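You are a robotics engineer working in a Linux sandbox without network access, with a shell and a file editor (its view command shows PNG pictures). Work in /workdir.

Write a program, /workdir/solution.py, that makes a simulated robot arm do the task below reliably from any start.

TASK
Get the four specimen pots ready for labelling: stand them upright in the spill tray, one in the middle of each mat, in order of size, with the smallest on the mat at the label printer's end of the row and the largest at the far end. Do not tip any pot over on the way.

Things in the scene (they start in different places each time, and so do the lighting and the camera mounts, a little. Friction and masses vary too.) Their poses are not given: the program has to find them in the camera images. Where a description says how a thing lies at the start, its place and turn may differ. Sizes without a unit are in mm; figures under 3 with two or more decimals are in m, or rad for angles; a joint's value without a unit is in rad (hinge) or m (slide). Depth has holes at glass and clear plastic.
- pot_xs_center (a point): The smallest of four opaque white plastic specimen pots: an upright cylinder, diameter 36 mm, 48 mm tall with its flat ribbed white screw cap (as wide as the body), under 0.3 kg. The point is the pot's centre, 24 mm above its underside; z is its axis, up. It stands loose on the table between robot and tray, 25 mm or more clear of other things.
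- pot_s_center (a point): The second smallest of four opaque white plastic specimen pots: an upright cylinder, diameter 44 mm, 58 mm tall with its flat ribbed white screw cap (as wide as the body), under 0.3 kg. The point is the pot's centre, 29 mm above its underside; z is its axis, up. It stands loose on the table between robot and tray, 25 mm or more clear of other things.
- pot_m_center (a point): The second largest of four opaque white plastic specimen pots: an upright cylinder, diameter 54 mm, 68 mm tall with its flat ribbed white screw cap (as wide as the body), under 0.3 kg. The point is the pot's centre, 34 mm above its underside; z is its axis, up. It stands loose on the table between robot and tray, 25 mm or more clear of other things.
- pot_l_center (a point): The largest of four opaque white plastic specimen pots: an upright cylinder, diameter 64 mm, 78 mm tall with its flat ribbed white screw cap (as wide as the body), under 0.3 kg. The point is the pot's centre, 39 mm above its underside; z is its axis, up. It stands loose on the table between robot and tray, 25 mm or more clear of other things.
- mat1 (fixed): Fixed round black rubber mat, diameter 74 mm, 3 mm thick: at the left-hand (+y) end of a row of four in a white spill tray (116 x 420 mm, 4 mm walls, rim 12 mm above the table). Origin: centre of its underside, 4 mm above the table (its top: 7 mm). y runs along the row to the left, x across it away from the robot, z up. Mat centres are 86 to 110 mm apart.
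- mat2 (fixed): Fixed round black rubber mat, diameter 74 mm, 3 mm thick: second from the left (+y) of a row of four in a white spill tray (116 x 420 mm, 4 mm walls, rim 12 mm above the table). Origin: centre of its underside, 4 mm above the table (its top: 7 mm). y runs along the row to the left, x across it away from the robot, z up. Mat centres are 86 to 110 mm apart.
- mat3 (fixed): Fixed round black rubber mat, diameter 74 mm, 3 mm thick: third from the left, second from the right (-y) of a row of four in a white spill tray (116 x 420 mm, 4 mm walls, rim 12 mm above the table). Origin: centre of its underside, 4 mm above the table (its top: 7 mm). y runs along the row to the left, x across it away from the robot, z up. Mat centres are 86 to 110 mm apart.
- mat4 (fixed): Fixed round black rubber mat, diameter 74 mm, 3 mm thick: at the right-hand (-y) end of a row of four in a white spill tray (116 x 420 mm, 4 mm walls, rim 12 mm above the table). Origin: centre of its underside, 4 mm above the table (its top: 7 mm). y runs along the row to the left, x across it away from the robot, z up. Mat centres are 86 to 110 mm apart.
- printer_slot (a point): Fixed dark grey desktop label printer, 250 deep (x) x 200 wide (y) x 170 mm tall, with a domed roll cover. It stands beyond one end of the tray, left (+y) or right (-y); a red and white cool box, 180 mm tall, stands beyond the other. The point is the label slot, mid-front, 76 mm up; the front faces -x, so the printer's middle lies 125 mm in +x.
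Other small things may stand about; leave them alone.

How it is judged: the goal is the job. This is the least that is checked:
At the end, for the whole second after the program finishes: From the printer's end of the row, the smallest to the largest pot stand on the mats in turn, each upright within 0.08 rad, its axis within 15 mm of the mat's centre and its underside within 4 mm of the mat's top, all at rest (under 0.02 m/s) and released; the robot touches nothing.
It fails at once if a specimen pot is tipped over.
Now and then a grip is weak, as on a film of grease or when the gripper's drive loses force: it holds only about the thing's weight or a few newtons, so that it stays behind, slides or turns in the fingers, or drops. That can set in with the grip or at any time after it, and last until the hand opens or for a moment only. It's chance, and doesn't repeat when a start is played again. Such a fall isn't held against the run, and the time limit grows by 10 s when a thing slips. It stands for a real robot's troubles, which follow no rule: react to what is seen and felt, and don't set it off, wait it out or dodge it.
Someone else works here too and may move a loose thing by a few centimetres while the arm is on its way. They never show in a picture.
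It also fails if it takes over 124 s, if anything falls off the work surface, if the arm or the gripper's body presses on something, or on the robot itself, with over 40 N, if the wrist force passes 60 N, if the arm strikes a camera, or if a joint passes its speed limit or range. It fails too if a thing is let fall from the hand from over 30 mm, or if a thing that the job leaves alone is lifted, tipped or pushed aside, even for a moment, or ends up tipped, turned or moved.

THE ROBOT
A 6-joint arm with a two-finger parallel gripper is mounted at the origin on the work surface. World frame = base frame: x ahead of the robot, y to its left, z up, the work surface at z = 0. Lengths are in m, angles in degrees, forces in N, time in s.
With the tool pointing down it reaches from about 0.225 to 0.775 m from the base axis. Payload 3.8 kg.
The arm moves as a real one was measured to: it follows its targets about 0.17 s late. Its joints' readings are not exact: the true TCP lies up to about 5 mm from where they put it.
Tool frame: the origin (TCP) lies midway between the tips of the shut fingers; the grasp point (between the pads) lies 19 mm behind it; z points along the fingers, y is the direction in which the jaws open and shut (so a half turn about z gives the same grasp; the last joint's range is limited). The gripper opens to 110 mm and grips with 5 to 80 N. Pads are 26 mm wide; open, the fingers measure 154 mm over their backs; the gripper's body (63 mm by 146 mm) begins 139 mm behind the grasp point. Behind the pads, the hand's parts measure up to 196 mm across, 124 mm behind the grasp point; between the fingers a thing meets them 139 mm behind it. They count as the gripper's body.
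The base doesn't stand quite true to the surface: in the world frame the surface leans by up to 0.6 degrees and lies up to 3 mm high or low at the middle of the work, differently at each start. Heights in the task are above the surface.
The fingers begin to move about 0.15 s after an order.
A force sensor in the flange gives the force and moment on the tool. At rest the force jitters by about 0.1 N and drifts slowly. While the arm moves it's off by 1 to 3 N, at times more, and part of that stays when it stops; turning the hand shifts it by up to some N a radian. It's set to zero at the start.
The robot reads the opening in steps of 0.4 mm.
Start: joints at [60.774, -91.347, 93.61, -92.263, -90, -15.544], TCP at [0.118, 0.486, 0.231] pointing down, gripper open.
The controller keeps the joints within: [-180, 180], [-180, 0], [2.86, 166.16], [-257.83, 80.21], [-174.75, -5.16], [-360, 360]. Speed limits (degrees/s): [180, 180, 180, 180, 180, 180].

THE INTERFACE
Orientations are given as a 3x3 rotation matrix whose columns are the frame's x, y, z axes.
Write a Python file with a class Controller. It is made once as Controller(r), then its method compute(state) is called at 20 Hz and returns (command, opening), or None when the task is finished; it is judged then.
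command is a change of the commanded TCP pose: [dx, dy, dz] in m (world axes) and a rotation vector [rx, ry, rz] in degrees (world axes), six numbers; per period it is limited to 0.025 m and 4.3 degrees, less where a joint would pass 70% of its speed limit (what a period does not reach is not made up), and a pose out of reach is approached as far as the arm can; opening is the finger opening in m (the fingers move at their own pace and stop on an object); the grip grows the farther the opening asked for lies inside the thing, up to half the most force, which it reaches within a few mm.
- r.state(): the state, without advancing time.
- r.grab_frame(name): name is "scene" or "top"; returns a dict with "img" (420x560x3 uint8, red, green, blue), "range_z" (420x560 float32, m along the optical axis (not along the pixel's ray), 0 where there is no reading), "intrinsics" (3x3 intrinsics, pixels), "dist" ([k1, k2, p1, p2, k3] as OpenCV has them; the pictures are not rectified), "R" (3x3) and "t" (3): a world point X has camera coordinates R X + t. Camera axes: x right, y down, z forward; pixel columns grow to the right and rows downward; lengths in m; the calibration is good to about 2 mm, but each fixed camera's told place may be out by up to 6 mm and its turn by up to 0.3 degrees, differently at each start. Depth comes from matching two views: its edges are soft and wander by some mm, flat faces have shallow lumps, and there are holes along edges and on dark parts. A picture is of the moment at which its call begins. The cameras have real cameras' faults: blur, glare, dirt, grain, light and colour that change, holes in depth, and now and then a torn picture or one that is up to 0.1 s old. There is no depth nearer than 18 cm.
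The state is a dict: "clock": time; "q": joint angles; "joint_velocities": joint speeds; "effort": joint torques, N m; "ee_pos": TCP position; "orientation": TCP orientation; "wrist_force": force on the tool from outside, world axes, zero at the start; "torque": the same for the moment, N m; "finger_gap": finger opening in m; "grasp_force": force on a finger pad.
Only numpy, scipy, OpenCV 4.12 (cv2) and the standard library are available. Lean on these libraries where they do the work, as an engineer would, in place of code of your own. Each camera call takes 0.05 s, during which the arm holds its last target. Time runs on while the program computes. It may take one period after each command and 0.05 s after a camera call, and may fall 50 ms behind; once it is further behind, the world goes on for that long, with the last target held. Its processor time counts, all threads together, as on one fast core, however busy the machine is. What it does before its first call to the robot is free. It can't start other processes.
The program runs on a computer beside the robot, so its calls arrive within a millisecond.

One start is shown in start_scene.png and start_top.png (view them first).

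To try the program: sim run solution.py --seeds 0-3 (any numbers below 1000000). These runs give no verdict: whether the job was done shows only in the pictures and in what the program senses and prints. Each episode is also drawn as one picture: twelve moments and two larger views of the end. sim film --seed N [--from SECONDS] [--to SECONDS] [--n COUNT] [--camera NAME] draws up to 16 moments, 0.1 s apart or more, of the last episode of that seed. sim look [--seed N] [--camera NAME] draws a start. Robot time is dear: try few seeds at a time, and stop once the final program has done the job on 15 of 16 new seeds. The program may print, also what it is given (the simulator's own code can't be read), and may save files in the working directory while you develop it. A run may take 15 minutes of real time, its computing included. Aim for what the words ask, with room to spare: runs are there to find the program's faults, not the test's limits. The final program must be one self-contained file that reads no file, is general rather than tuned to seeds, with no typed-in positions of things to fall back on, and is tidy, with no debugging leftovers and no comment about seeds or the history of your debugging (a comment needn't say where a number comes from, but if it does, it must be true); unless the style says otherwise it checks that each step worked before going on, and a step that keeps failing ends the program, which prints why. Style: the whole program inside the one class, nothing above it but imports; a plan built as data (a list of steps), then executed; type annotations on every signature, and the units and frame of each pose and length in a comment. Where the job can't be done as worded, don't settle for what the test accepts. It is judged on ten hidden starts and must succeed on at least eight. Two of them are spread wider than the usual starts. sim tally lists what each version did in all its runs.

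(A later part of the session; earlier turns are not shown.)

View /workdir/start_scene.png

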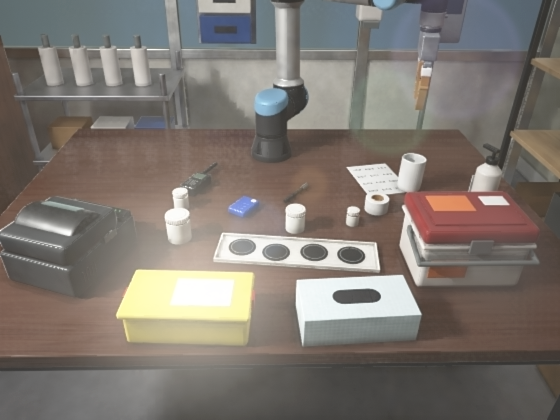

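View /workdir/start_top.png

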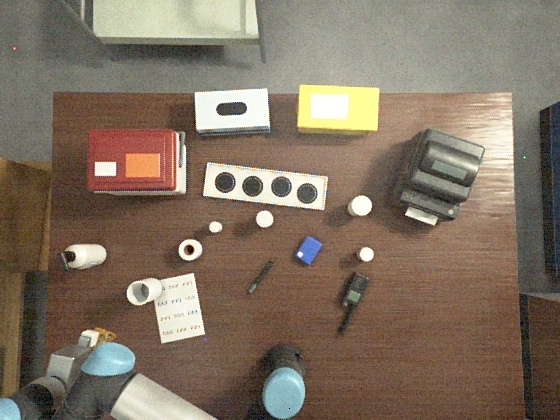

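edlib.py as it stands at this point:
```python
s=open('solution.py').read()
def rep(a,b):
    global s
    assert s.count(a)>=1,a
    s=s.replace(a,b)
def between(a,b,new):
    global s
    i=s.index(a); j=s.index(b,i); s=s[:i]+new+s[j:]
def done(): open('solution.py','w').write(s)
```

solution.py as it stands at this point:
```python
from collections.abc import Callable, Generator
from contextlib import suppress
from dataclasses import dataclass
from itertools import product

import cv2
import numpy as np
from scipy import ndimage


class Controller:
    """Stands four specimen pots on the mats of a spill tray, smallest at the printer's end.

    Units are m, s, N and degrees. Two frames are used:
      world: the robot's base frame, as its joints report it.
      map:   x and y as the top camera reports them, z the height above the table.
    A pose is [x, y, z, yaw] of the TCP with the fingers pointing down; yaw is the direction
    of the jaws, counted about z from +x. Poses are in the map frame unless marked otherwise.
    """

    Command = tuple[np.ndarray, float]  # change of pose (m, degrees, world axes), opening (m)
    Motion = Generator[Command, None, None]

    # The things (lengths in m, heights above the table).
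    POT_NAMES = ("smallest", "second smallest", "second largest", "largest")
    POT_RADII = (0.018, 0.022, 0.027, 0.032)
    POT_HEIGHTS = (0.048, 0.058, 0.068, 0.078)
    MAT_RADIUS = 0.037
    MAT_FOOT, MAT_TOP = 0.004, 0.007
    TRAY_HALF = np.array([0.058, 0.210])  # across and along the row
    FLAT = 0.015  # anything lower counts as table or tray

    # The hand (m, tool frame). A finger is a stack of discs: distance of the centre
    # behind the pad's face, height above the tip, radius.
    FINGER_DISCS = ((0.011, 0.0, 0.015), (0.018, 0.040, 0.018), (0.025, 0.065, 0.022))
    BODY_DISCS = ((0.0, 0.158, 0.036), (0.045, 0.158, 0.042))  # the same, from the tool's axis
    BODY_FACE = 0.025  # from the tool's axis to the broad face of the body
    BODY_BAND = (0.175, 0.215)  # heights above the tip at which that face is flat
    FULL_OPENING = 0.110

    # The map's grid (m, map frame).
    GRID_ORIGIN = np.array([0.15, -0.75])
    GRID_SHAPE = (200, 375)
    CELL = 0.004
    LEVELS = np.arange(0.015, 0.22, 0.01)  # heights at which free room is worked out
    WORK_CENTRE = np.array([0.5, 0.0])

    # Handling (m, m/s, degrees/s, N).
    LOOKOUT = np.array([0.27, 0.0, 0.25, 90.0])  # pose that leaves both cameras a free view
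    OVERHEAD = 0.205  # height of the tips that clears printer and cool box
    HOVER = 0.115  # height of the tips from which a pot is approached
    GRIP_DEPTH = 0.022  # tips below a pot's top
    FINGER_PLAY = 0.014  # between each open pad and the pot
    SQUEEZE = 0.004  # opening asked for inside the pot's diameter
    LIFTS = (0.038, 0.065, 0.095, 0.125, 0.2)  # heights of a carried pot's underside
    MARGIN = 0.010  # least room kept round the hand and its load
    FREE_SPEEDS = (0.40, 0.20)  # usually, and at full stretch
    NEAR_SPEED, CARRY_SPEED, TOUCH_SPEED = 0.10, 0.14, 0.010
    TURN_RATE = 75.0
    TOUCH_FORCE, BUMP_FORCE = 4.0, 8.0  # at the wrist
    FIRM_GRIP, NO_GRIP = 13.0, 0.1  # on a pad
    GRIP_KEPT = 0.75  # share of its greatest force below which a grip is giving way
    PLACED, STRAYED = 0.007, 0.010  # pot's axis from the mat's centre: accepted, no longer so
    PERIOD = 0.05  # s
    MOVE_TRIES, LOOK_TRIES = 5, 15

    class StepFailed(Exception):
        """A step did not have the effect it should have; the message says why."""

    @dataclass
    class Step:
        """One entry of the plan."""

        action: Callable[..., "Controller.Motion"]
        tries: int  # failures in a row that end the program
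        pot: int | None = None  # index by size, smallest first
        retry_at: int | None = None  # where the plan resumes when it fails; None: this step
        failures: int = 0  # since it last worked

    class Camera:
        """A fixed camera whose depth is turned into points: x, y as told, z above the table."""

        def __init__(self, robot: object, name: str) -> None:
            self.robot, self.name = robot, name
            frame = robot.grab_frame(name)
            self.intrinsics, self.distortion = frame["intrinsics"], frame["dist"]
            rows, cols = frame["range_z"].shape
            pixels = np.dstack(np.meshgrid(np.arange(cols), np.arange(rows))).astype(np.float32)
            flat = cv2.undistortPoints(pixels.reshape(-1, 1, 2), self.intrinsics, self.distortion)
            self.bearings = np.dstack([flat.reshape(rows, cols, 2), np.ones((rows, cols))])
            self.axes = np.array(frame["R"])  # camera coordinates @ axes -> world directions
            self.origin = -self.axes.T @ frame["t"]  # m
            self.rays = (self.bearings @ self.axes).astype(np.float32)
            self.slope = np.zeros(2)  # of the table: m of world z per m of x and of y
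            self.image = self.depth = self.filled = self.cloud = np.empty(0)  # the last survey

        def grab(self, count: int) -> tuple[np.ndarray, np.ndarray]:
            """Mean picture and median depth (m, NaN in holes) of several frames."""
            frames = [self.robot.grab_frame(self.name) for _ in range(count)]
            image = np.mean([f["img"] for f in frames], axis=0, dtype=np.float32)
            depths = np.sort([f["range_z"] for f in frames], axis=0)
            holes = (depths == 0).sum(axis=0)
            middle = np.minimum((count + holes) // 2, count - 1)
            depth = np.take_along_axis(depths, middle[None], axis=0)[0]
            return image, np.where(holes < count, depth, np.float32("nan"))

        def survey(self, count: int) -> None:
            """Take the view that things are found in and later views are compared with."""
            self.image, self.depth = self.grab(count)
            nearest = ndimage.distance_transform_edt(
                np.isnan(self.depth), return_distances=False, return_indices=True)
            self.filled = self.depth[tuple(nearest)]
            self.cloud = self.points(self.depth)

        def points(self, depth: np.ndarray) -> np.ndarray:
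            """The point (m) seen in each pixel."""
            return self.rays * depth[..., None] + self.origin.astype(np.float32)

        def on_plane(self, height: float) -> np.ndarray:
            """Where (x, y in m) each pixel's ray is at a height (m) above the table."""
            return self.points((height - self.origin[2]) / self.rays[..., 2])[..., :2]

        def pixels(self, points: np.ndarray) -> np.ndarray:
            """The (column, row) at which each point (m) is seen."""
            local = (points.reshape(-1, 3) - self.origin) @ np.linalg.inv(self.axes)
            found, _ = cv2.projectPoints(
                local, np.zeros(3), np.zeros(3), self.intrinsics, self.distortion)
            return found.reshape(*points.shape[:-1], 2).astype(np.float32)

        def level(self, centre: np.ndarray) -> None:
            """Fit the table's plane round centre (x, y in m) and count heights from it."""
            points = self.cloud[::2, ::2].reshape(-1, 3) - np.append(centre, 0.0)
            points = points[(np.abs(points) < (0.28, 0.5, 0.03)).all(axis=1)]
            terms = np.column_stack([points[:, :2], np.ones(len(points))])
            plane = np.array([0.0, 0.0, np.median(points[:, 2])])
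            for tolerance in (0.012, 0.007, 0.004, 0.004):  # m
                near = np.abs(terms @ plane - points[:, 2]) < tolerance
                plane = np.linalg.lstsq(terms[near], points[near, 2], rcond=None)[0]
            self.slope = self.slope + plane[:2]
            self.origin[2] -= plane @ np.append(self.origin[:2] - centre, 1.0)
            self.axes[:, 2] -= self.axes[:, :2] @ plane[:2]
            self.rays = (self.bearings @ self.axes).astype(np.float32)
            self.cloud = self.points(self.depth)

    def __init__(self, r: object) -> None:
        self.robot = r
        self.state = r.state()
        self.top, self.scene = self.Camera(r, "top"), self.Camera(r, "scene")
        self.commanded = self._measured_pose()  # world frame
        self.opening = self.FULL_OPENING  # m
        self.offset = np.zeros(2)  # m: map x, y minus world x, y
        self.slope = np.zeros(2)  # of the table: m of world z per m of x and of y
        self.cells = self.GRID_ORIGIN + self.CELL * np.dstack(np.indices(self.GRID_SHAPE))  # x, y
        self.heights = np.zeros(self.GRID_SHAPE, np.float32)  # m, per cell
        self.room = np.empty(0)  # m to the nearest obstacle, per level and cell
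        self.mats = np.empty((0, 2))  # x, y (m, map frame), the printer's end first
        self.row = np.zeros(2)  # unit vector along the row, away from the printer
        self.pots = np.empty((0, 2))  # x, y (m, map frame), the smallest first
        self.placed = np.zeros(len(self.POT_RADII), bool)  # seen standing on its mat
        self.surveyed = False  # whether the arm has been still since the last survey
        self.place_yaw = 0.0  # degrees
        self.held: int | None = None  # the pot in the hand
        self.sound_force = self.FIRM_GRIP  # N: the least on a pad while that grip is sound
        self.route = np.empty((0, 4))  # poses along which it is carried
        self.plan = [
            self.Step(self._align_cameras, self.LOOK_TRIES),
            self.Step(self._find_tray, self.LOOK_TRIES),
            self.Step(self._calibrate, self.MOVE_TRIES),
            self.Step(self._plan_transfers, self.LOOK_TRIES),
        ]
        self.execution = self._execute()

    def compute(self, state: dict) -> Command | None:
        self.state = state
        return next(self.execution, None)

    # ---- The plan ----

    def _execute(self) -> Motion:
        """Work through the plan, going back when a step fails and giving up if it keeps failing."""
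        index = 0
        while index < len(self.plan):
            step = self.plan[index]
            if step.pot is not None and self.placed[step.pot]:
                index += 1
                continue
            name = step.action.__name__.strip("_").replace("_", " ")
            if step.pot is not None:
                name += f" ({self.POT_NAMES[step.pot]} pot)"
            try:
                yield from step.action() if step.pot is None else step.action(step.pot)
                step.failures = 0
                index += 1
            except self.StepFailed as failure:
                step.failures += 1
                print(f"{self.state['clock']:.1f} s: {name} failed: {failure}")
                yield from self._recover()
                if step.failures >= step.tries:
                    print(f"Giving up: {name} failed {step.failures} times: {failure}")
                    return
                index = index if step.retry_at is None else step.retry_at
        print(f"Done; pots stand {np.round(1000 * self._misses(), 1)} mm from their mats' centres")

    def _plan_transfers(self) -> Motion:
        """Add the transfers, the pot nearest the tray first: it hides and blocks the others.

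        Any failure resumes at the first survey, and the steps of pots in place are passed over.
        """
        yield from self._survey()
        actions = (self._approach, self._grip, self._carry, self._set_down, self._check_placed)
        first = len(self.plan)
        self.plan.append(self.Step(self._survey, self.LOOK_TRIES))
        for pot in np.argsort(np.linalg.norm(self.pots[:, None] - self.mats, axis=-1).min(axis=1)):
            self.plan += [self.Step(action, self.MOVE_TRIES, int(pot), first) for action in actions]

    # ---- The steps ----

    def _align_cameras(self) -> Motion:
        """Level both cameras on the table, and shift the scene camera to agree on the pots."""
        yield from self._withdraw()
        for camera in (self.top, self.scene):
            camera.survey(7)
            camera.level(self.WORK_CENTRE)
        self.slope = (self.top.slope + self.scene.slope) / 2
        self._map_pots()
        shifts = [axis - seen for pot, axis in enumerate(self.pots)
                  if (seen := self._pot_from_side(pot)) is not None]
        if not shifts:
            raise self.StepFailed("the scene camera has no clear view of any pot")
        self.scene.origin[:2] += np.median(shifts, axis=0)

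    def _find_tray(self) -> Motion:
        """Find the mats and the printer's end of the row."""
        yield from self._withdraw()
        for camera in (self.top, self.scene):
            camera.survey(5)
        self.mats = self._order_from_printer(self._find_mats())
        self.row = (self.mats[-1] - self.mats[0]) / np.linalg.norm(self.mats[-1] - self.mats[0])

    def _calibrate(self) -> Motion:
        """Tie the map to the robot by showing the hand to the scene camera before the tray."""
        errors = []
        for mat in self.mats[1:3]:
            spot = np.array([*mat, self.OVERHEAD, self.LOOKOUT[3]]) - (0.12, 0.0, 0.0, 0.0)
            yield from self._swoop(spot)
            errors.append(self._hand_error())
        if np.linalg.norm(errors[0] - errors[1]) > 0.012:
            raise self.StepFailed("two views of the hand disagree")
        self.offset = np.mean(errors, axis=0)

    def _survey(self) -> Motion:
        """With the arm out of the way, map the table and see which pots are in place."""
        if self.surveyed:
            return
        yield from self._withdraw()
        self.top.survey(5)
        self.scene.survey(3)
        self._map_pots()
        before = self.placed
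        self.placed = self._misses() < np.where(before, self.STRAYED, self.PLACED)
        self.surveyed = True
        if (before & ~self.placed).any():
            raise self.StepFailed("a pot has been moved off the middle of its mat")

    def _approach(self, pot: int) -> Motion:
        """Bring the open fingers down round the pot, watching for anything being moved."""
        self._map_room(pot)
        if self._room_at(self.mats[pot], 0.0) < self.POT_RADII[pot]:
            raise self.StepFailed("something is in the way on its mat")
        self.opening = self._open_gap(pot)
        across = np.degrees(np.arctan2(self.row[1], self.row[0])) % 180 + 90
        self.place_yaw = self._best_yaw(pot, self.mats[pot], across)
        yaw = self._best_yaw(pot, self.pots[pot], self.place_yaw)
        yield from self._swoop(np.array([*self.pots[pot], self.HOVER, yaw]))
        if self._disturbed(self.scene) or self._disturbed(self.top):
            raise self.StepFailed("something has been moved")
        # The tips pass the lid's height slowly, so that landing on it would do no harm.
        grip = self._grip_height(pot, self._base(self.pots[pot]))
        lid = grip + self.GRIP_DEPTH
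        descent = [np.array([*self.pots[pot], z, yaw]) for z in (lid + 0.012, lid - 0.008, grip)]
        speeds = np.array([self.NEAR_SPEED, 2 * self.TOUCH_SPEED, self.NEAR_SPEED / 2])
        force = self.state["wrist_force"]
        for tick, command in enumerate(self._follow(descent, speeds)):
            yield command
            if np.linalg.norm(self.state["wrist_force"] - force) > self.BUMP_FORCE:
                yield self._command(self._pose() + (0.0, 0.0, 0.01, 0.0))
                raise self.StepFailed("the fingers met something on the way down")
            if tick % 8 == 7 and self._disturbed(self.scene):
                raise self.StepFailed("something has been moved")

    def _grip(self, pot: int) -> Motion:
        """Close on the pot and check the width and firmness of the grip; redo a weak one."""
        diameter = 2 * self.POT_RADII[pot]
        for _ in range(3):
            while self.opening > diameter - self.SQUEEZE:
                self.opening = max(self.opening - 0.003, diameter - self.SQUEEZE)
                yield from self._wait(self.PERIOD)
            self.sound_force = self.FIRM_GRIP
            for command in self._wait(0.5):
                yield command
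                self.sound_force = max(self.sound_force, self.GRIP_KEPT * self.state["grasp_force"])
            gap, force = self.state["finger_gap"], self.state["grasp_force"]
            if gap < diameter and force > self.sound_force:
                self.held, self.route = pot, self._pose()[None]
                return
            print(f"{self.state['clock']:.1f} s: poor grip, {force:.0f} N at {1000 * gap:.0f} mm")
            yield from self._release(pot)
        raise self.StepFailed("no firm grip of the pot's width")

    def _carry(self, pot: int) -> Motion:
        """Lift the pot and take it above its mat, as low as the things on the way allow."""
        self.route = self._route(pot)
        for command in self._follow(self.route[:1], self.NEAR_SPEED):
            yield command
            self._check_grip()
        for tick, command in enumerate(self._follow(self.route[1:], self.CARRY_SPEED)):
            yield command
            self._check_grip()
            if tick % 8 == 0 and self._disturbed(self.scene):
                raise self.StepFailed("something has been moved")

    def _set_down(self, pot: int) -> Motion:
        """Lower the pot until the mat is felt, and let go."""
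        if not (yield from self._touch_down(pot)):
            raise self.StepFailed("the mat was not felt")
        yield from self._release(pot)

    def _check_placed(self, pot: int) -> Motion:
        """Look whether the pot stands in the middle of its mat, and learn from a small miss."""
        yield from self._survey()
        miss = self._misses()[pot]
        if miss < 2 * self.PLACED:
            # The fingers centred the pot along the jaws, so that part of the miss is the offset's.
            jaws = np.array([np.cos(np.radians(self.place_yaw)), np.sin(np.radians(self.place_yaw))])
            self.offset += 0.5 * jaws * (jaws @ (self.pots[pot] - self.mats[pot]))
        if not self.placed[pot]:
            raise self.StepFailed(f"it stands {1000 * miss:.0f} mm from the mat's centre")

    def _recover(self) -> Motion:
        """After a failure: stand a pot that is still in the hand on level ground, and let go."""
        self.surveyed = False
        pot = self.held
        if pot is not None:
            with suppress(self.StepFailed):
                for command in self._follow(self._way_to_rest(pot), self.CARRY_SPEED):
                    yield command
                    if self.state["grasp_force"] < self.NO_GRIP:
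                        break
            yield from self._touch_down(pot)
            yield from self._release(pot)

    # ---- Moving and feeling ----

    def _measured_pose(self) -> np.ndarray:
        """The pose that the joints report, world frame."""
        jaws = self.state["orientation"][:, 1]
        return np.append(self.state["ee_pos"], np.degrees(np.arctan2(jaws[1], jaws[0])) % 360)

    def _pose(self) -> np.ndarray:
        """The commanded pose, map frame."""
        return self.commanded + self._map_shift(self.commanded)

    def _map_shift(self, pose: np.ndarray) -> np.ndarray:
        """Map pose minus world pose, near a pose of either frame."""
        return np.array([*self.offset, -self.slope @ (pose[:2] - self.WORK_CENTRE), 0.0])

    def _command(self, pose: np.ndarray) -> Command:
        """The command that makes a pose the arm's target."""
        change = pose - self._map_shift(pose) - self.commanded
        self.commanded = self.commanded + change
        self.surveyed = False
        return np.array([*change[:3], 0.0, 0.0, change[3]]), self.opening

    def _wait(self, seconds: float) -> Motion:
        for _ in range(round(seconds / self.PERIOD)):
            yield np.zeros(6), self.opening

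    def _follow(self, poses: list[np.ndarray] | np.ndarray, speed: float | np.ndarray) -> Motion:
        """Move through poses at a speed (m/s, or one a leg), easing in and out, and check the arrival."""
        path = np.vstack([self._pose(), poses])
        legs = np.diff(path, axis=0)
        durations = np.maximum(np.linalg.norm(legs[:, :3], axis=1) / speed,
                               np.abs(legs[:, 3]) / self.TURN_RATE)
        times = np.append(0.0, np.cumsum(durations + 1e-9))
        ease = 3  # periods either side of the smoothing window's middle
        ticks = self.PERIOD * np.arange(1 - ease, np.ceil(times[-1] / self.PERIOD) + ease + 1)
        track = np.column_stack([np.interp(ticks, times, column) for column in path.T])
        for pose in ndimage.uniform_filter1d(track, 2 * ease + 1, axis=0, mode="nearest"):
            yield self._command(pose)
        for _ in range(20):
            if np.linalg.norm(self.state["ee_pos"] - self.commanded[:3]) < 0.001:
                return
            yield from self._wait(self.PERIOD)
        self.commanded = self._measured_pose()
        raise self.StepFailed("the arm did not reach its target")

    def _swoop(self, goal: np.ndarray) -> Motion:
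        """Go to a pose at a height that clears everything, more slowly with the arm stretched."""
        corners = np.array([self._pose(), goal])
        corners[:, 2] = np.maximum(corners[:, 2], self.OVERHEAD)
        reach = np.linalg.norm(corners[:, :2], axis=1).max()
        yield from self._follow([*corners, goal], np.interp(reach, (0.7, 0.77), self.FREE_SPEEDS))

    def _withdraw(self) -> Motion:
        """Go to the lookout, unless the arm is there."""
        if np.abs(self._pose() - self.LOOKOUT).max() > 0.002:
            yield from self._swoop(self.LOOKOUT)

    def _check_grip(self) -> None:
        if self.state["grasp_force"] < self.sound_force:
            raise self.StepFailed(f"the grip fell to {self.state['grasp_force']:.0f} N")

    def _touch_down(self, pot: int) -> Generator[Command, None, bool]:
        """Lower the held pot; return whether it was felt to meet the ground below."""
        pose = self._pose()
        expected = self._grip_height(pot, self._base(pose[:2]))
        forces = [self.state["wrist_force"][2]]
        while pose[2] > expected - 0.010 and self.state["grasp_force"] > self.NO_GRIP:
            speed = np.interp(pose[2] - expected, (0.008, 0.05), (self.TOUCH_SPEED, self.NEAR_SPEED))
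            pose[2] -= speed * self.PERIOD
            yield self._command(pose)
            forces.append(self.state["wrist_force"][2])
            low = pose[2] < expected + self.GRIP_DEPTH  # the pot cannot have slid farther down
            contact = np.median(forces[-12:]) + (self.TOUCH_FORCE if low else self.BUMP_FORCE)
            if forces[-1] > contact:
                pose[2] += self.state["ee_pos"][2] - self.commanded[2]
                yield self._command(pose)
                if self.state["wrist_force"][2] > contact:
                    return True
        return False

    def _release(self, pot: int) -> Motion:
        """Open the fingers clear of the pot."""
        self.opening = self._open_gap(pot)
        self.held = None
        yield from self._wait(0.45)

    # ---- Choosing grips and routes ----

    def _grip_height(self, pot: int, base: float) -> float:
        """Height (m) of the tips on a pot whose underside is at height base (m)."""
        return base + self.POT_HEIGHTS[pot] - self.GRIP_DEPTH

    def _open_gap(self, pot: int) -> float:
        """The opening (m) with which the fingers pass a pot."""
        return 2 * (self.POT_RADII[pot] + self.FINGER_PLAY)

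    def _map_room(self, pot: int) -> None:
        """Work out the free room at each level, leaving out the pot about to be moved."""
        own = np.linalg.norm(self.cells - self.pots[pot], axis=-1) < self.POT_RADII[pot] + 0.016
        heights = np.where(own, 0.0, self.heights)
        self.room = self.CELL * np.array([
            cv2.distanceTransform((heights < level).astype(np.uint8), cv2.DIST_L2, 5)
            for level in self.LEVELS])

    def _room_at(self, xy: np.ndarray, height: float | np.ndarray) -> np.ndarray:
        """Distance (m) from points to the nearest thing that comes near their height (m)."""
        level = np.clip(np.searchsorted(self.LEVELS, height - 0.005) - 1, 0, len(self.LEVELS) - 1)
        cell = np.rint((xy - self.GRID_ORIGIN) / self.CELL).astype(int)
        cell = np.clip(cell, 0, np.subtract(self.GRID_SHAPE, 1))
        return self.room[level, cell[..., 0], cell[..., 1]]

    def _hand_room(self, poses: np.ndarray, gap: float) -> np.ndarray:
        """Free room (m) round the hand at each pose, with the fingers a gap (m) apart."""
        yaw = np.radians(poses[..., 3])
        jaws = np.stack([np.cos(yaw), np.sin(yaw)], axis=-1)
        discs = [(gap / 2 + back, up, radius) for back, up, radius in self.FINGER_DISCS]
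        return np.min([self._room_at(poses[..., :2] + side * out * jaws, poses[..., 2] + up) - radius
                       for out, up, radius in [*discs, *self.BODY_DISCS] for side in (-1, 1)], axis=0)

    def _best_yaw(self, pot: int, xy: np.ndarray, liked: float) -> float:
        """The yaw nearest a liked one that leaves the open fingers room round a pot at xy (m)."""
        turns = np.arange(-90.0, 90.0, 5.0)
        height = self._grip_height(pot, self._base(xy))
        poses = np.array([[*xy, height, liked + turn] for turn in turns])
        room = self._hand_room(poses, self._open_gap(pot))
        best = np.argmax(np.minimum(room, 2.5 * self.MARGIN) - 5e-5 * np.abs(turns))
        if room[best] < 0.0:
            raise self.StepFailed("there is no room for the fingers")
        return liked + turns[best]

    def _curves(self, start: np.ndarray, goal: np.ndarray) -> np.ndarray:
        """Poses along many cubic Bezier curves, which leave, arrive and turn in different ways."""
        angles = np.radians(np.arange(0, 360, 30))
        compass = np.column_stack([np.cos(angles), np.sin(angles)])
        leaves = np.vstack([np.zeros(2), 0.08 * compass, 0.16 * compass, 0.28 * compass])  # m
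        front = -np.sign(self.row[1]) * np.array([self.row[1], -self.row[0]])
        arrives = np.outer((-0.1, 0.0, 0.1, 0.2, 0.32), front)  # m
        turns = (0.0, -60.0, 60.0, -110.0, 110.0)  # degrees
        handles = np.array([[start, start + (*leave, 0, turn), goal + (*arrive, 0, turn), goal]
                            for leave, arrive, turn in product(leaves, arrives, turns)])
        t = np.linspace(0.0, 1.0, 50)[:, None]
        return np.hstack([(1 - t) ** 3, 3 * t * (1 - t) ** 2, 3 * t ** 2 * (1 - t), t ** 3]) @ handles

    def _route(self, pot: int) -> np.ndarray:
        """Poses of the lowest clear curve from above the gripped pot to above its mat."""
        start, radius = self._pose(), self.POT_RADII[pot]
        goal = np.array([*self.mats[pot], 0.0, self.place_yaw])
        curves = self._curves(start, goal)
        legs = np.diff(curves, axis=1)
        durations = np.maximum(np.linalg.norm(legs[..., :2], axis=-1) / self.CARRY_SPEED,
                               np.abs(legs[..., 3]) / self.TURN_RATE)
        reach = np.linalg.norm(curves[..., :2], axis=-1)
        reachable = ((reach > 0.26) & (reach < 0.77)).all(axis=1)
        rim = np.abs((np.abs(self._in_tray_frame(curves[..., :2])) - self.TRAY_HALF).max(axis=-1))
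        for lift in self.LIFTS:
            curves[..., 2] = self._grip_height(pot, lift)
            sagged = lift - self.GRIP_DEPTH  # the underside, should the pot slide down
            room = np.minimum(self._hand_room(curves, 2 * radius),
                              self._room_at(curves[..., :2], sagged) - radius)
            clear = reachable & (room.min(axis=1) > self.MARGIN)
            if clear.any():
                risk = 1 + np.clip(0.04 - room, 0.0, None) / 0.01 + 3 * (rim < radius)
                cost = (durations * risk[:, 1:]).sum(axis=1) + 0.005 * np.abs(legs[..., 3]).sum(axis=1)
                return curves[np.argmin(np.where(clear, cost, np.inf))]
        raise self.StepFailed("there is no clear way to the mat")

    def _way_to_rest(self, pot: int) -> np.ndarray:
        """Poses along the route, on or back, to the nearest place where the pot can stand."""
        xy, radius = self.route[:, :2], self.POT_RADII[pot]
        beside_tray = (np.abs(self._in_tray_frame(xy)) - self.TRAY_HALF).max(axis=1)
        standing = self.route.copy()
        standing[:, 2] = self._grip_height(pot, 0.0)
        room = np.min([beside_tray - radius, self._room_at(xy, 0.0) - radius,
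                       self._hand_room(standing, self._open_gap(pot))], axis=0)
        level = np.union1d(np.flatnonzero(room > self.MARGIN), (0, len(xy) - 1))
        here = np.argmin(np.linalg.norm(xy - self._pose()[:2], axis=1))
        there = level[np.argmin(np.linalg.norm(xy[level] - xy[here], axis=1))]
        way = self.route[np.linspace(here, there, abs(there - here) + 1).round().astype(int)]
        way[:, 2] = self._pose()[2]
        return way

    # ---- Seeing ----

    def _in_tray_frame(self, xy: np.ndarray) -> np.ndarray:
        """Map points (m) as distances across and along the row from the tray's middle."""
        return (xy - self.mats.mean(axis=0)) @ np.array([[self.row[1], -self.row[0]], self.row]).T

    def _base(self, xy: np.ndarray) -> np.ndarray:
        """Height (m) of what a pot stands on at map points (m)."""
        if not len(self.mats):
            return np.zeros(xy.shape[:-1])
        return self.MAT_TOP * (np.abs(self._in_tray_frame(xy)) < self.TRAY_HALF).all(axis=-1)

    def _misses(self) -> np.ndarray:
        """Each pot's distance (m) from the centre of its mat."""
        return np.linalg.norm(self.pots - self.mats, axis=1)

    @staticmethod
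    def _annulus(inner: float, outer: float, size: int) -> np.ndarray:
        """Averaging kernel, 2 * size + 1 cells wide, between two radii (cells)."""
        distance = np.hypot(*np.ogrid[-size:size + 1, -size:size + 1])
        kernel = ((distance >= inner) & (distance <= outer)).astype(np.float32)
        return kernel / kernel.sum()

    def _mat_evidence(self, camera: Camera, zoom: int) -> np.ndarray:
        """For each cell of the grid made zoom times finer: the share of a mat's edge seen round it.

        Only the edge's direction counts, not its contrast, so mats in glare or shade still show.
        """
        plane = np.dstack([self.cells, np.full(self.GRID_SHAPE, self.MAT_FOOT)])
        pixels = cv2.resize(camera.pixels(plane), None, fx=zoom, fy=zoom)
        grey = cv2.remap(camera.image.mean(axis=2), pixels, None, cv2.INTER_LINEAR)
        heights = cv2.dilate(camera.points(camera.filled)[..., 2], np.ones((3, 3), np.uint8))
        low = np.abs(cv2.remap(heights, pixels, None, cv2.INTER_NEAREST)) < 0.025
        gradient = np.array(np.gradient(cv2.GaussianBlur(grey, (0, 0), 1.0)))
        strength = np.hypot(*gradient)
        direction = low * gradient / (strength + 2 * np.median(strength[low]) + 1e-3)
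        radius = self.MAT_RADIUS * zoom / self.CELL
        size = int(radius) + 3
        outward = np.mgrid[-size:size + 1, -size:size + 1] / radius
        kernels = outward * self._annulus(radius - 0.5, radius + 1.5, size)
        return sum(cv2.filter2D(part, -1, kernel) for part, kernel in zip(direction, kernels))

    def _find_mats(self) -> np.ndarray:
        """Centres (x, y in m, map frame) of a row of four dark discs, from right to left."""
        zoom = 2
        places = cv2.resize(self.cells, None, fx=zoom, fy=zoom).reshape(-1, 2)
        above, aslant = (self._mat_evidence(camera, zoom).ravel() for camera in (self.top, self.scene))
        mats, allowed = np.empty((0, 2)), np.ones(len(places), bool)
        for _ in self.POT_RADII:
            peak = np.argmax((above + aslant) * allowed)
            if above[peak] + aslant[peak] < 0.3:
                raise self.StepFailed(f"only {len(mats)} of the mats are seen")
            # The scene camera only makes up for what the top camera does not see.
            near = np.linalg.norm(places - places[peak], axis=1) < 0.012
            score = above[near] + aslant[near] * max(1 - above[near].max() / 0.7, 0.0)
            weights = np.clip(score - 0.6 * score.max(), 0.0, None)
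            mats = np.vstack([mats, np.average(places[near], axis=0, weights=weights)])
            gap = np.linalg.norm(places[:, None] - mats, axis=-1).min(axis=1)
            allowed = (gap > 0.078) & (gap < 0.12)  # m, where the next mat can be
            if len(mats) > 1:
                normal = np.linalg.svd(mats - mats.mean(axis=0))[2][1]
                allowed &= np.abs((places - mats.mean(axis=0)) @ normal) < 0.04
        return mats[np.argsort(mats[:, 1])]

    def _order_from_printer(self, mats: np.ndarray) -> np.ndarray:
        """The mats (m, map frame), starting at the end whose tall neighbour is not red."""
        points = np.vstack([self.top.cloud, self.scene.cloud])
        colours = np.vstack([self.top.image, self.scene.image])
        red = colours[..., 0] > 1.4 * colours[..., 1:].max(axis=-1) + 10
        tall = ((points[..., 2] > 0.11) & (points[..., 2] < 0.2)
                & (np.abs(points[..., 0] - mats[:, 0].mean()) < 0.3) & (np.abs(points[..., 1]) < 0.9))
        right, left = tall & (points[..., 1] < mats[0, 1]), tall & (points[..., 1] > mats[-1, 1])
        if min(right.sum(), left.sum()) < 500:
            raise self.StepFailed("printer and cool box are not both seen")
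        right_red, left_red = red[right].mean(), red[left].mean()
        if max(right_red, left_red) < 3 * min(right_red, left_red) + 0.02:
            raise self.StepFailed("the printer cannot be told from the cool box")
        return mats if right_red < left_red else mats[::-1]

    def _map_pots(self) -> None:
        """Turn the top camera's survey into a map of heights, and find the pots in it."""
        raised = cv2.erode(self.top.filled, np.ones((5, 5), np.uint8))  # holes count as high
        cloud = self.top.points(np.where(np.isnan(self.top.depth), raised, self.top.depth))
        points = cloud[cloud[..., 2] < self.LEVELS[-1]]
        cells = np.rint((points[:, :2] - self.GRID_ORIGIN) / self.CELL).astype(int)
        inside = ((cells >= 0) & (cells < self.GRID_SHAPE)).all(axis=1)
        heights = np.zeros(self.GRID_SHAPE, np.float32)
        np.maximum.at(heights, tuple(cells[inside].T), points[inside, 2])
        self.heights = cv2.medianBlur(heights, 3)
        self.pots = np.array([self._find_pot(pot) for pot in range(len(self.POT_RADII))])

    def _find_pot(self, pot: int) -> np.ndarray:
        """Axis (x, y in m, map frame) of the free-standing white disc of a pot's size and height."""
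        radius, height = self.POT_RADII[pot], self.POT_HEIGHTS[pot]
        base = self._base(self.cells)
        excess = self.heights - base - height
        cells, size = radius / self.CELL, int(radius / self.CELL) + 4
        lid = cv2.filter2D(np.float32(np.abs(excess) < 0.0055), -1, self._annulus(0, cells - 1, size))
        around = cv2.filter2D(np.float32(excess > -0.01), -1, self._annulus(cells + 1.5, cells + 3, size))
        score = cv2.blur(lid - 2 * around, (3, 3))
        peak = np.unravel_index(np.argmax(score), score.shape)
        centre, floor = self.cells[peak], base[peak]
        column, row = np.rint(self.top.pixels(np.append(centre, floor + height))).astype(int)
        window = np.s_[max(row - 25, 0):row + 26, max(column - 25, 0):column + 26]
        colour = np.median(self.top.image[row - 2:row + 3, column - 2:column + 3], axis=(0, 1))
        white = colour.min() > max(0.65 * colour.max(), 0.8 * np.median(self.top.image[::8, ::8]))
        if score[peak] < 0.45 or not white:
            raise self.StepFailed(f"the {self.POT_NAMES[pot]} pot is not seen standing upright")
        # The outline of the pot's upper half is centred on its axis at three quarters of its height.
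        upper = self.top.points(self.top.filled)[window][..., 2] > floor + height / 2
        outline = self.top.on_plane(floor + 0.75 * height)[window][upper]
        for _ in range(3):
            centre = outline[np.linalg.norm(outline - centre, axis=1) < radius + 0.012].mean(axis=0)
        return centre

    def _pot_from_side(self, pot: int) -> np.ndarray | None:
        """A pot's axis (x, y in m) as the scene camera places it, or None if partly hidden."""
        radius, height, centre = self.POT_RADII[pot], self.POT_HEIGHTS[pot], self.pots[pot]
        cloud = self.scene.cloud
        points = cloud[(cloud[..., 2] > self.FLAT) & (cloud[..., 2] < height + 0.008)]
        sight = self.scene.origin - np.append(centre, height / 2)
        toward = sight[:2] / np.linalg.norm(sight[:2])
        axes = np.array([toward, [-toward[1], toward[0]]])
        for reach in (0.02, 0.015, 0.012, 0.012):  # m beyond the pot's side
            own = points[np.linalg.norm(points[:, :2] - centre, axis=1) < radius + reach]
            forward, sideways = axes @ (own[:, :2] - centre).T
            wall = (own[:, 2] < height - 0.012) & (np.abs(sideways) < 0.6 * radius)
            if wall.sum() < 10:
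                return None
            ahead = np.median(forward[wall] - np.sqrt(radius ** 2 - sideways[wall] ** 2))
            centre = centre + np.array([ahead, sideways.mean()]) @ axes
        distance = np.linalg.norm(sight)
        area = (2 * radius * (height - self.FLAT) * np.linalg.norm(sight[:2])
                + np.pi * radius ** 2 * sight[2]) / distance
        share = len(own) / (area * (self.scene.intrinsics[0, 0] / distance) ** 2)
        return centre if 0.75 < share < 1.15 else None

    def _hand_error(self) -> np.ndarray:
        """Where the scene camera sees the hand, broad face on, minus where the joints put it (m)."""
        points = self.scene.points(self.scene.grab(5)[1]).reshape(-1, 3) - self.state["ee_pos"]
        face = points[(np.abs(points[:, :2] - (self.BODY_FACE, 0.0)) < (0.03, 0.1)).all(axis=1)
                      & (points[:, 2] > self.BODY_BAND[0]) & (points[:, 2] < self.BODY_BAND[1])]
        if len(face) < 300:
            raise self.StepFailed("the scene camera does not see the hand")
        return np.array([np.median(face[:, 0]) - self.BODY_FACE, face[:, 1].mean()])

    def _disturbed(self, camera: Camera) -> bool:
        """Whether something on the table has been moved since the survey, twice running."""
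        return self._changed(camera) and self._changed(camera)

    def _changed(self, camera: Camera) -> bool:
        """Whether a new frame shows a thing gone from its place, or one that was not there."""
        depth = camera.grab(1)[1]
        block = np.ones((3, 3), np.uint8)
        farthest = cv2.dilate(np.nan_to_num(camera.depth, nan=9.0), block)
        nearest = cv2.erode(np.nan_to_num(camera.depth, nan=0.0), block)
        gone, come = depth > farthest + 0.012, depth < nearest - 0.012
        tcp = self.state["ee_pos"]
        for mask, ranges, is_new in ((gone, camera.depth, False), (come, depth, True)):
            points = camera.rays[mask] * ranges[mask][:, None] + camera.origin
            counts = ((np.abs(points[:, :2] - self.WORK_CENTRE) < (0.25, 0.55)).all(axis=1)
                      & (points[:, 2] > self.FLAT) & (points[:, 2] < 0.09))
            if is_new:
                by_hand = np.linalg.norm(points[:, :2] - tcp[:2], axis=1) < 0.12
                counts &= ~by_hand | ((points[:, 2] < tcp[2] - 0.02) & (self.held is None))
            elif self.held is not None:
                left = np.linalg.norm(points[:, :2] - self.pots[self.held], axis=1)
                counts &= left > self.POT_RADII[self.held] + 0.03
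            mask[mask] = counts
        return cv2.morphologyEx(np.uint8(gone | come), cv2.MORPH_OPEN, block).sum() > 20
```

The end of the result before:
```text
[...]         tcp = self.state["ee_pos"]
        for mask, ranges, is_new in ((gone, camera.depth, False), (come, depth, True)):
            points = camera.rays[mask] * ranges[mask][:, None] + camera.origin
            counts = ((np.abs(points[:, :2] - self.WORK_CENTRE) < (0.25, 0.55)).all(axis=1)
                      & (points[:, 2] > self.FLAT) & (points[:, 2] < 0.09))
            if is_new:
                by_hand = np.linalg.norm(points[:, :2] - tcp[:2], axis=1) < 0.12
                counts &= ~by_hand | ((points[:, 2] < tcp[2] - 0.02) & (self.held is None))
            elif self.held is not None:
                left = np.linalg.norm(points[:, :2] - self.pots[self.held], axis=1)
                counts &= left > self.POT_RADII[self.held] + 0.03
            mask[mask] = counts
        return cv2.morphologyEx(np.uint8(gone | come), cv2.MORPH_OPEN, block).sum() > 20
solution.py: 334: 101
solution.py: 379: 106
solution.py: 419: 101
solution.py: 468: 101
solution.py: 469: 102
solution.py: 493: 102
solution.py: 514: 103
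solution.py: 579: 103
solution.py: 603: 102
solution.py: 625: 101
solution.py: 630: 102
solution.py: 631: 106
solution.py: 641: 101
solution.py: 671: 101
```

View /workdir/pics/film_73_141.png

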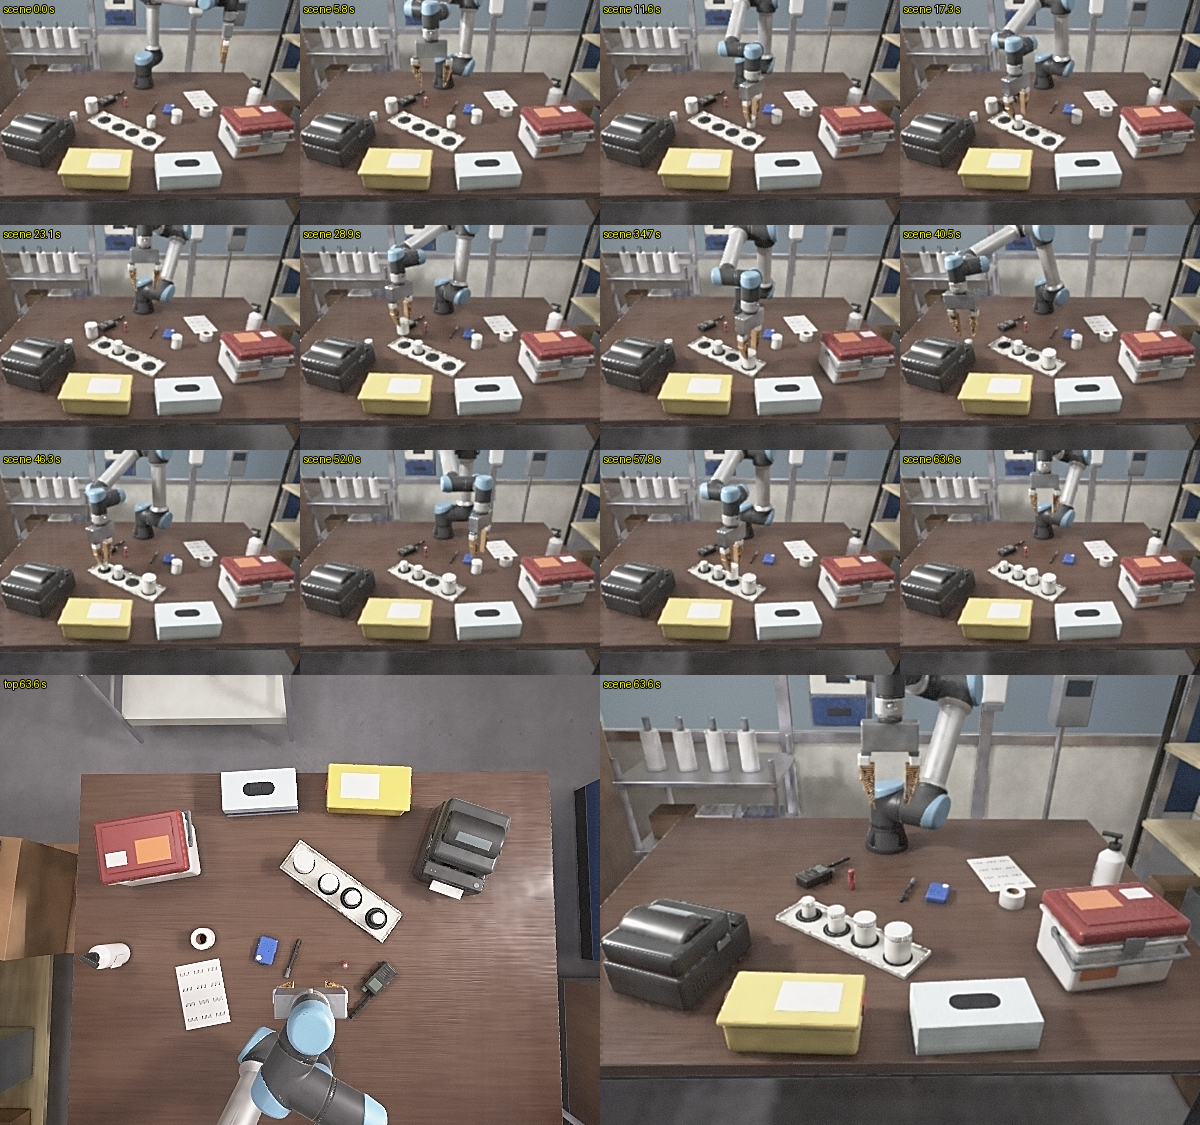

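```bash
cd /workdir; cat > ed.py <<'E'
from edlib import *
rep("self._room_at(self.mats[pot], 0.0) <","self._room_at(self.mats[pot], self.LIFTS[0]) <")
rep("so that landing on it would do no harm.","so that a finger landing on it is felt in time.")
rep('''"""A fixed camera whose depth is turned into points: x, y as told, z above the table."""''','''"""A fixed camera. Its points are in m: in the map frame once levelled and aligned."""''')
rep("self.origin = -self.axes.T @ frame[\"t\"]  # m","self.origin = -self.axes.T @ frame[\"t\"]  # m, where the camera is")
rep("    def compute(self, state: dict) -> Command | None:\n",'''    def compute(self, state: dict) -> Command | None:
        """The next command, or None when the plan has ended."""
''')
rep('''        for mat in self.mats[1:3]:
            spot = np.array([*mat, self.OVERHEAD, self.LOOKOUT[3]]) - (0.12, 0.0, 0.0, 0.0)
            yield from self._swoop(spot)
''','''        for x, y in self.mats[1:3] - (0.12, 0.0):  # m, on the robot's side of the middle mats
            yield from self._swoop(np.array([x, y, self.OVERHEAD, self.LOOKOUT[3]]))
''')
rep("errors[0] - errors[1]) > 0.012:","errors[0] - errors[1]) > 0.012:  # m")
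rep('''        descent = [np.array([*self.pots[pot], z, yaw]) for z in (lid + 0.012, lid - 0.008, grip)]
''','''        stages = (lid + 0.012, lid - 0.008, grip)  # m, heights of the tips
        descent = [np.array([*self.pots[pot], z, yaw]) for z in stages]
''')
rep("(0.0, 0.0, 0.01, 0.0))\n","(0.0, 0.0, 0.01, 0.0))  # m, back up\n")
rep("max(self.opening - 0.003, diameter - self.SQUEEZE)","max(self.opening - 0.003, diameter - self.SQUEEZE)  # m a period")
rep('''            jaws = np.array([np.cos(np.radians(self.place_yaw)), np.sin(np.radians(self.place_yaw))])
''','''            jaws = self._heading(self.place_yaw)
''')
rep('''        yaw = np.radians(poses[..., 3])
        jaws = np.stack([np.cos(yaw), np.sin(yaw)], axis=-1)
''','''        xy, tips, jaws = poses[..., :2], poses[..., 2], self._heading(poses[..., 3])
''')
between("        return np.min([self._room_at(poses[..., :2] + side","    def _best_yaw",'''        discs += self.BODY_DISCS
        return np.min([self._room_at(xy + side * out * jaws, tips + up) - radius
                       for out, up, radius in discs for side in (-1, 1)], axis=0)

''')
rep('''        angles = np.radians(np.arange(0, 360, 30))
        compass = np.column_stack([np.cos(angles), np.sin(angles)])
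''','''        compass = self._heading(np.arange(0, 360, 30))
''')
rep('''    def _grip_height(''','''    @staticmethod
    def _heading(yaw: float | np.ndarray) -> np.ndarray:
        """Unit vectors (x, y) for yaws (degrees)."""
        return np.stack([np.cos(np.radians(yaw)), np.sin(np.radians(yaw))], axis=-1)

    def _grip_height(''')
rep('''        return np.hstack([(1 - t) ** 3, 3 * t * (1 - t) ** 2, 3 * t ** 2 * (1 - t), t ** 3]) @ handles
''','''        blend = np.hstack([(1 - t) ** 3, 3 * t * (1 - t) ** 2, 3 * t ** 2 * (1 - t), t ** 3])
        return blend @ handles
''')
rep('''                cost = (durations * risk[:, 1:]).sum(axis=1) + 0.005 * np.abs(legs[..., 3]).sum(axis=1)
''','''                cost = (durations * risk[:, 1:] + 0.005 * np.abs(legs[..., 3])).sum(axis=1)
''')
rep('''                risk = 1 +''','''                # Time spent within 0.04 m of a thing or over the tray's rim counts for more.
                risk = 1 +''')
rep("(reach < 0.77)).all(axis=1)","(reach < 0.77)).all(axis=1)  # m from the base's axis")
rep('''        above, aslant = (self._mat_evidence(camera, zoom).ravel() for camera in (self.top, self.scene))
''','''        above = self._mat_evidence(self.top, zoom).ravel()
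        aslant = self._mat_evidence(self.scene, zoom).ravel()
''')
rep("places[peak], axis=1) < 0.012\n","places[peak], axis=1) < 0.012  # m\n")
rep("@ normal) < 0.04\n","@ normal) < 0.04  # m off the row\n")
rep("cv2.INTER_NEAREST)) < 0.025\n","cv2.INTER_NEAREST)) < 0.025  # m\n")
rep('''        tall = ((points[..., 2] > 0.11) & (points[..., 2] < 0.2)
                & (np.abs(points[..., 0] - mats[:, 0].mean()) < 0.3) & (np.abs(points[..., 1]) < 0.9))
''','''        middle, half = (mats[:, 0].mean(), 0.0, 0.155), (0.3, 0.9, 0.045)  # m, a box in the map
        tall = (np.abs(points - middle) < half).all(axis=-1)
''')
rep('''"""Axis (x, y in m, map frame) of the free-standing white disc of a pot's size and height."""''','''"""Axis (x, y in m, map frame) of a lone white disc of the pot's size and height."""''')
rep("excess = self.heights - base - height\n","excess = self.heights - base - height  # m above where the lid would be\n")
between("        lid = cv2.filter2D","        score = cv2.blur",'''        disc, ring = self._annulus(0, cells - 1, size), self._annulus(cells + 1.5, cells + 3, size)
        lid = cv2.filter2D(np.float32(np.abs(excess) < 0.0055), -1, disc)
        around = cv2.filter2D(np.float32(excess > -0.01), -1, ring)
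''')
rep("# The outline of the pot's upper half is centred on its axis at three quarters of its height.","# The outline of the pot's upper half is centred on its axis, three quarters of the way up.")
rep('''"""Where the scene camera sees the hand, broad face on, minus where the joints put it (m)."""''','''"""The hand's x, y (m) in the map minus in the world, its broad face being towards +x."""''')
rep("depth < nearest - 0.012\n","depth < nearest - 0.012  # m along the optical axis\n")
rep('''        tcp = self.state["ee_pos"]
        for mask''','''        tcp = self.state["ee_pos"]  # m, world frame, which is near enough to the map's here
        # Only changes at the pots' heights count, and none made by the hand or its load (m).
        for mask''')
rep('''        def level(self, centre: np.ndarray) -> None:
            """Fit the table's plane round centre (x, y in m) and count heights from it."""''','''        def level(self, centre: np.ndarray) -> None:
            """Fit the table's plane round centre (x, y in m, world) and count heights from it."""''')
rep("(0.28, 0.5, 0.03)).all(axis=1)]","(0.28, 0.5, 0.03)).all(axis=1)]  # m")
rep('''            speed = np.interp(pose[2] - expected, (0.008, 0.05), (self.TOUCH_SPEED, self.NEAR_SPEED))
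''','''            left = pose[2] - expected  # m
            speed = np.interp(left, (0.008, 0.05), (self.TOUCH_SPEED, self.NEAR_SPEED))
''')
rep('''        yield from self._follow([*corners, goal], np.interp(reach, (0.7, 0.77), self.FREE_SPEEDS))''','''        yield from self._follow([*corners, goal], np.interp(reach, (0.7, 0.77), self.FREE_SPEEDS))''')
rep("axis=1).max()\n        yield","axis=1).max()  # m from the base's axis\n        yield")
rep('''    def _wait(self, seconds: float) -> Motion:
''','''    def _wait(self, seconds: float) -> Motion:
        """Hold the arm's target."""
''')
rep('''    def _check_grip(self) -> None:
''','''    def _check_grip(self) -> None:
        """Fail the step if the pads have lost force."""
''')
done()
E
python3 ed.py; awk 'length>100{print FNR": "$0}' solution.py; sed -n 288,470p solution.py
cat solution.py > inj.py; cat >> inj.py <<'E'

_B=Controller
class Controller(_B):
    n=0
    def _approach(s,pot):
        s.n+=1
        if s.n==1: s.pots[pot]+=(0.024,0.0)
        yield from super()._approach(pot)
    def compute(s,st):
        return None if st['clock']>32 else super().compute(st)
E
sim run inj.py --seeds 0,3
```

```text
381:         """Move through poses at a speed (m/s, or one a leg), easing in and out, and check the arrival."""
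                raise self.StepFailed("the fingers met something on the way down")
            if tick % 8 == 7 and self._disturbed(self.scene):
                raise self.StepFailed("something has been moved")

    def _grip(self, pot: int) -> Motion:
        """Close on the pot and check the width and firmness of the grip; redo a weak one."""
        diameter = 2 * self.POT_RADII[pot]
        for _ in range(3):
            while self.opening > diameter - self.SQUEEZE:
                self.opening = max(self.opening - 0.003, diameter - self.SQUEEZE)  # m a period
                yield from self._wait(self.PERIOD)
            self.sound_force = self.FIRM_GRIP
            for command in self._wait(0.5):
                yield command
                self.sound_force = max(self.sound_force, self.GRIP_KEPT * self.state["grasp_force"])
            gap, force = self.state["finger_gap"], self.state["grasp_force"]
            if gap < diameter and force > self.sound_force:
                self.held, self.route = pot, self._pose()[None]
                return
            print(f"{self.state['clock']:.1f} s: poor grip, {force:.0f} N at {1000 * gap:.0f} mm")
            yield from self._release(pot)
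        raise self.StepFailed("no firm grip of the pot's width")

    def _carry(self, pot: int) -> Motion:
        """Lift the pot and take it above its mat, as low as the things on the way allow."""
        self.route = self._route(pot)
        for command in self._follow(self.route[:1], self.NEAR_SPEED):
            yield command
            self._check_grip()
        for tick, command in enumerate(self._follow(self.route[1:], self.CARRY_SPEED)):
            yield command
            self._check_grip()
            if tick % 8 == 0 and self._disturbed(self.scene):
                raise self.StepFailed("something has been moved")

    def _set_down(self, pot: int) -> Motion:
        """Lower the pot until the mat is felt, and let go."""
        if not (yield from self._touch_down(pot)):
            raise self.StepFailed("the mat was not felt")
        yield from self._release(pot)

    def _check_placed(self, pot: int) -> Motion:
        """Look whether the pot stands in the middle of its mat, and learn from a small miss."""
        yield from self._survey()
        miss = self._misses()[pot]
        if miss < 2 * self.PLACED:
            # The fingers centred the pot along the jaws, so that part of the miss is the offset's.
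            jaws = self._heading(self.place_yaw)
            self.offset += 0.5 * jaws * (jaws @ (self.pots[pot] - self.mats[pot]))
        if not self.placed[pot]:
            raise self.StepFailed(f"it stands {1000 * miss:.0f} mm from the mat's centre")

    def _recover(self) -> Motion:
        """After a failure: stand a pot that is still in the hand on level ground, and let go."""
        self.surveyed = False
        pot = self.held
        if pot is not None:
            with suppress(self.StepFailed):
                for command in self._follow(self._way_to_rest(pot), self.CARRY_SPEED):
                    yield command
                    if self.state["grasp_force"] < self.NO_GRIP:
                        break
            yield from self._touch_down(pot)
            yield from self._release(pot)

    # ---- Moving and feeling ----

    def _measured_pose(self) -> np.ndarray:
        """The pose that the joints report, world frame."""
        jaws = self.state["orientation"][:, 1]
        return np.append(self.state["ee_pos"], np.degrees(np.arctan2(jaws[1], jaws[0])) % 360)

    def _pose(self) -> np.ndarray:
        """The commanded pose, map frame."""
        return self.commanded + self._map_shift(self.commanded)

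    def _map_shift(self, pose: np.ndarray) -> np.ndarray:
        """Map pose minus world pose, near a pose of either frame."""
        return np.array([*self.offset, -self.slope @ (pose[:2] - self.WORK_CENTRE), 0.0])

    def _command(self, pose: np.ndarray) -> Command:
        """The command that makes a pose the arm's target."""
        change = pose - self._map_shift(pose) - self.commanded
        self.commanded = self.commanded + change
        self.surveyed = False
        return np.array([*change[:3], 0.0, 0.0, change[3]]), self.opening

    def _wait(self, seconds: float) -> Motion:
        """Hold the arm's target."""
        for _ in range(round(seconds / self.PERIOD)):
            yield np.zeros(6), self.opening

    def _follow(self, poses: list[np.ndarray] | np.ndarray, speed: float | np.ndarray) -> Motion:
        """Move through poses at a speed (m/s, or one a leg), easing in and out, and check the arrival."""
        path = np.vstack([self._pose(), poses])
        legs = np.diff(path, axis=0)
        durations = np.maximum(np.linalg.norm(legs[:, :3], axis=1) / speed,
                               np.abs(legs[:, 3]) / self.TURN_RATE)
        times = np.append(0.0, np.cumsum(durations + 1e-9))
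        ease = 3  # periods either side of the smoothing window's middle
        ticks = self.PERIOD * np.arange(1 - ease, np.ceil(times[-1] / self.PERIOD) + ease + 1)
        track = np.column_stack([np.interp(ticks, times, column) for column in path.T])
        for pose in ndimage.uniform_filter1d(track, 2 * ease + 1, axis=0, mode="nearest"):
            yield self._command(pose)
        for _ in range(20):
            if np.linalg.norm(self.state["ee_pos"] - self.commanded[:3]) < 0.001:
                return
            yield from self._wait(self.PERIOD)
        self.commanded = self._measured_pose()
        raise self.StepFailed("the arm did not reach its target")

    def _swoop(self, goal: np.ndarray) -> Motion:
        """Go to a pose at a height that clears everything, more slowly with the arm stretched."""
        corners = np.array([self._pose(), goal])
        corners[:, 2] = np.maximum(corners[:, 2], self.OVERHEAD)
        reach = np.linalg.norm(corners[:, :2], axis=1).max()  # m from the base's axis
        yield from self._follow([*corners, goal], np.interp(reach, (0.7, 0.77), self.FREE_SPEEDS))

    def _withdraw(self) -> Motion:
        """Go to the lookout, unless the arm is there."""
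        if np.abs(self._pose() - self.LOOKOUT).max() > 0.002:
            yield from self._swoop(self.LOOKOUT)

    def _check_grip(self) -> None:
        """Fail the step if the pads have lost force."""
        if self.state["grasp_force"] < self.sound_force:
            raise self.StepFailed(f"the grip fell to {self.state['grasp_force']:.0f} N")

    def _touch_down(self, pot: int) -> Generator[Command, None, bool]:
        """Lower the held pot; return whether it was felt to meet the ground below."""
        pose = self._pose()
        expected = self._grip_height(pot, self._base(pose[:2]))
        forces = [self.state["wrist_force"][2]]
        while pose[2] > expected - 0.010 and self.state["grasp_force"] > self.NO_GRIP:
            left = pose[2] - expected  # m
            speed = np.interp(left, (0.008, 0.05), (self.TOUCH_SPEED, self.NEAR_SPEED))
            pose[2] -= speed * self.PERIOD
            yield self._command(pose)
            forces.append(self.state["wrist_force"][2])
            low = pose[2] < expected + self.GRIP_DEPTH  # the pot cannot have slid farther down
            contact = np.median(forces[-12:]) + (self.TOUCH_FORCE if low else self.BUMP_FORCE)
            if forces[-1] > contact:
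                pose[2] += self.state["ee_pos"][2] - self.commanded[2]
                yield self._command(pose)
                if self.state["wrist_force"][2] > contact:
                    return True
        return False

    def _release(self, pot: int) -> Motion:
        """Open the fingers clear of the pot."""
        self.opening = self._open_gap(pot)
        self.held = None
        yield from self._wait(0.45)

    # ---- Choosing grips and routes ----

    @staticmethod
    def _heading(yaw: float | np.ndarray) -> np.ndarray:
        """Unit vectors (x, y) for yaws (degrees)."""
        return np.stack([np.cos(np.radians(yaw)), np.sin(np.radians(yaw))], axis=-1)

    def _grip_height(self, pot: int, base: float) -> float:
        """Height (m) of the tips on a pot whose underside is at height base (m)."""
        return base + self.POT_HEIGHTS[pot] - self.GRIP_DEPTH

    def _open_gap(self, pot: int) -> float:
        """The opening (m) with which the fingers pass a pot."""
        return 2 * (self.POT_RADII[pot] + self.FINGER_PLAY)

    def _map_room(self, pot: int) -> None:
        """Work out the free room at each level, leaving out the pot about to be moved."""
        own = np.linalg.norm(self.cells - self.pots[pot], axis=-1) < self.POT_RADII[pot] + 0.016
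        heights = np.where(own, 0.0, self.heights)
        self.room = self.CELL * np.array([
            cv2.distanceTransform((heights < level).astype(np.uint8), cv2.DIST_L2, 5)
            for level in self.LEVELS])

    def _room_at(self, xy: np.ndarray, height: float | np.ndarray) -> np.ndarray:
        """Distance (m) from points to the nearest thing that comes near their height (m)."""
        level = np.clip(np.searchsorted(self.LEVELS, height - 0.005) - 1, 0, len(self.LEVELS) - 1)
        cell = np.rint((xy - self.GRID_ORIGIN) / self.CELL).astype(int)
        cell = np.clip(cell, 0, np.subtract(self.GRID_SHAPE, 1))
        return self.room[level, cell[..., 0], cell[..., 1]]
seed 0: ran (33.31 s, 0.51 s of it while the program computed)
  peaks (forces smoothed over 0.04 s; joint_speed as a share of its limit): {'wrist_N': 9.48, 'joint_speed': 0.52}
  printed:
    13.7 s: poor grip, 0 N at 32 mm
    15.2 s: poor grip, 0 N at 32 mm
    16.6 s: poor grip, 0 N at 32 mm
    17.1 s: grip (smallest pot) failed: no firm grip of the pot's width
seed 3: ran (33.32 s, 0.57 s of it while the program computed)
  peaks (forces smoothed over 0.04 s; joint_speed as a share of its limit): {'wrist_N': 4.98, 'joint_speed': 0.52}
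  printed:
    13.5 s: poor grip, 0 N at 60 mm
    15.0 s: poor grip, 0 N at 60 mm
    16.5 s: poor grip, 0 N at 60 mm
    16.9 s: grip (largest pot) failed: no firm grip of the pot's width
    25.6 s: carry (largest pot) failed: the grip fell to 21 N
seed 0 drawn, picture: /workdir/pics/film_75_0.png
seed 3 drawn, picture: /workdir/pics/film_75_3.png
2 run
```

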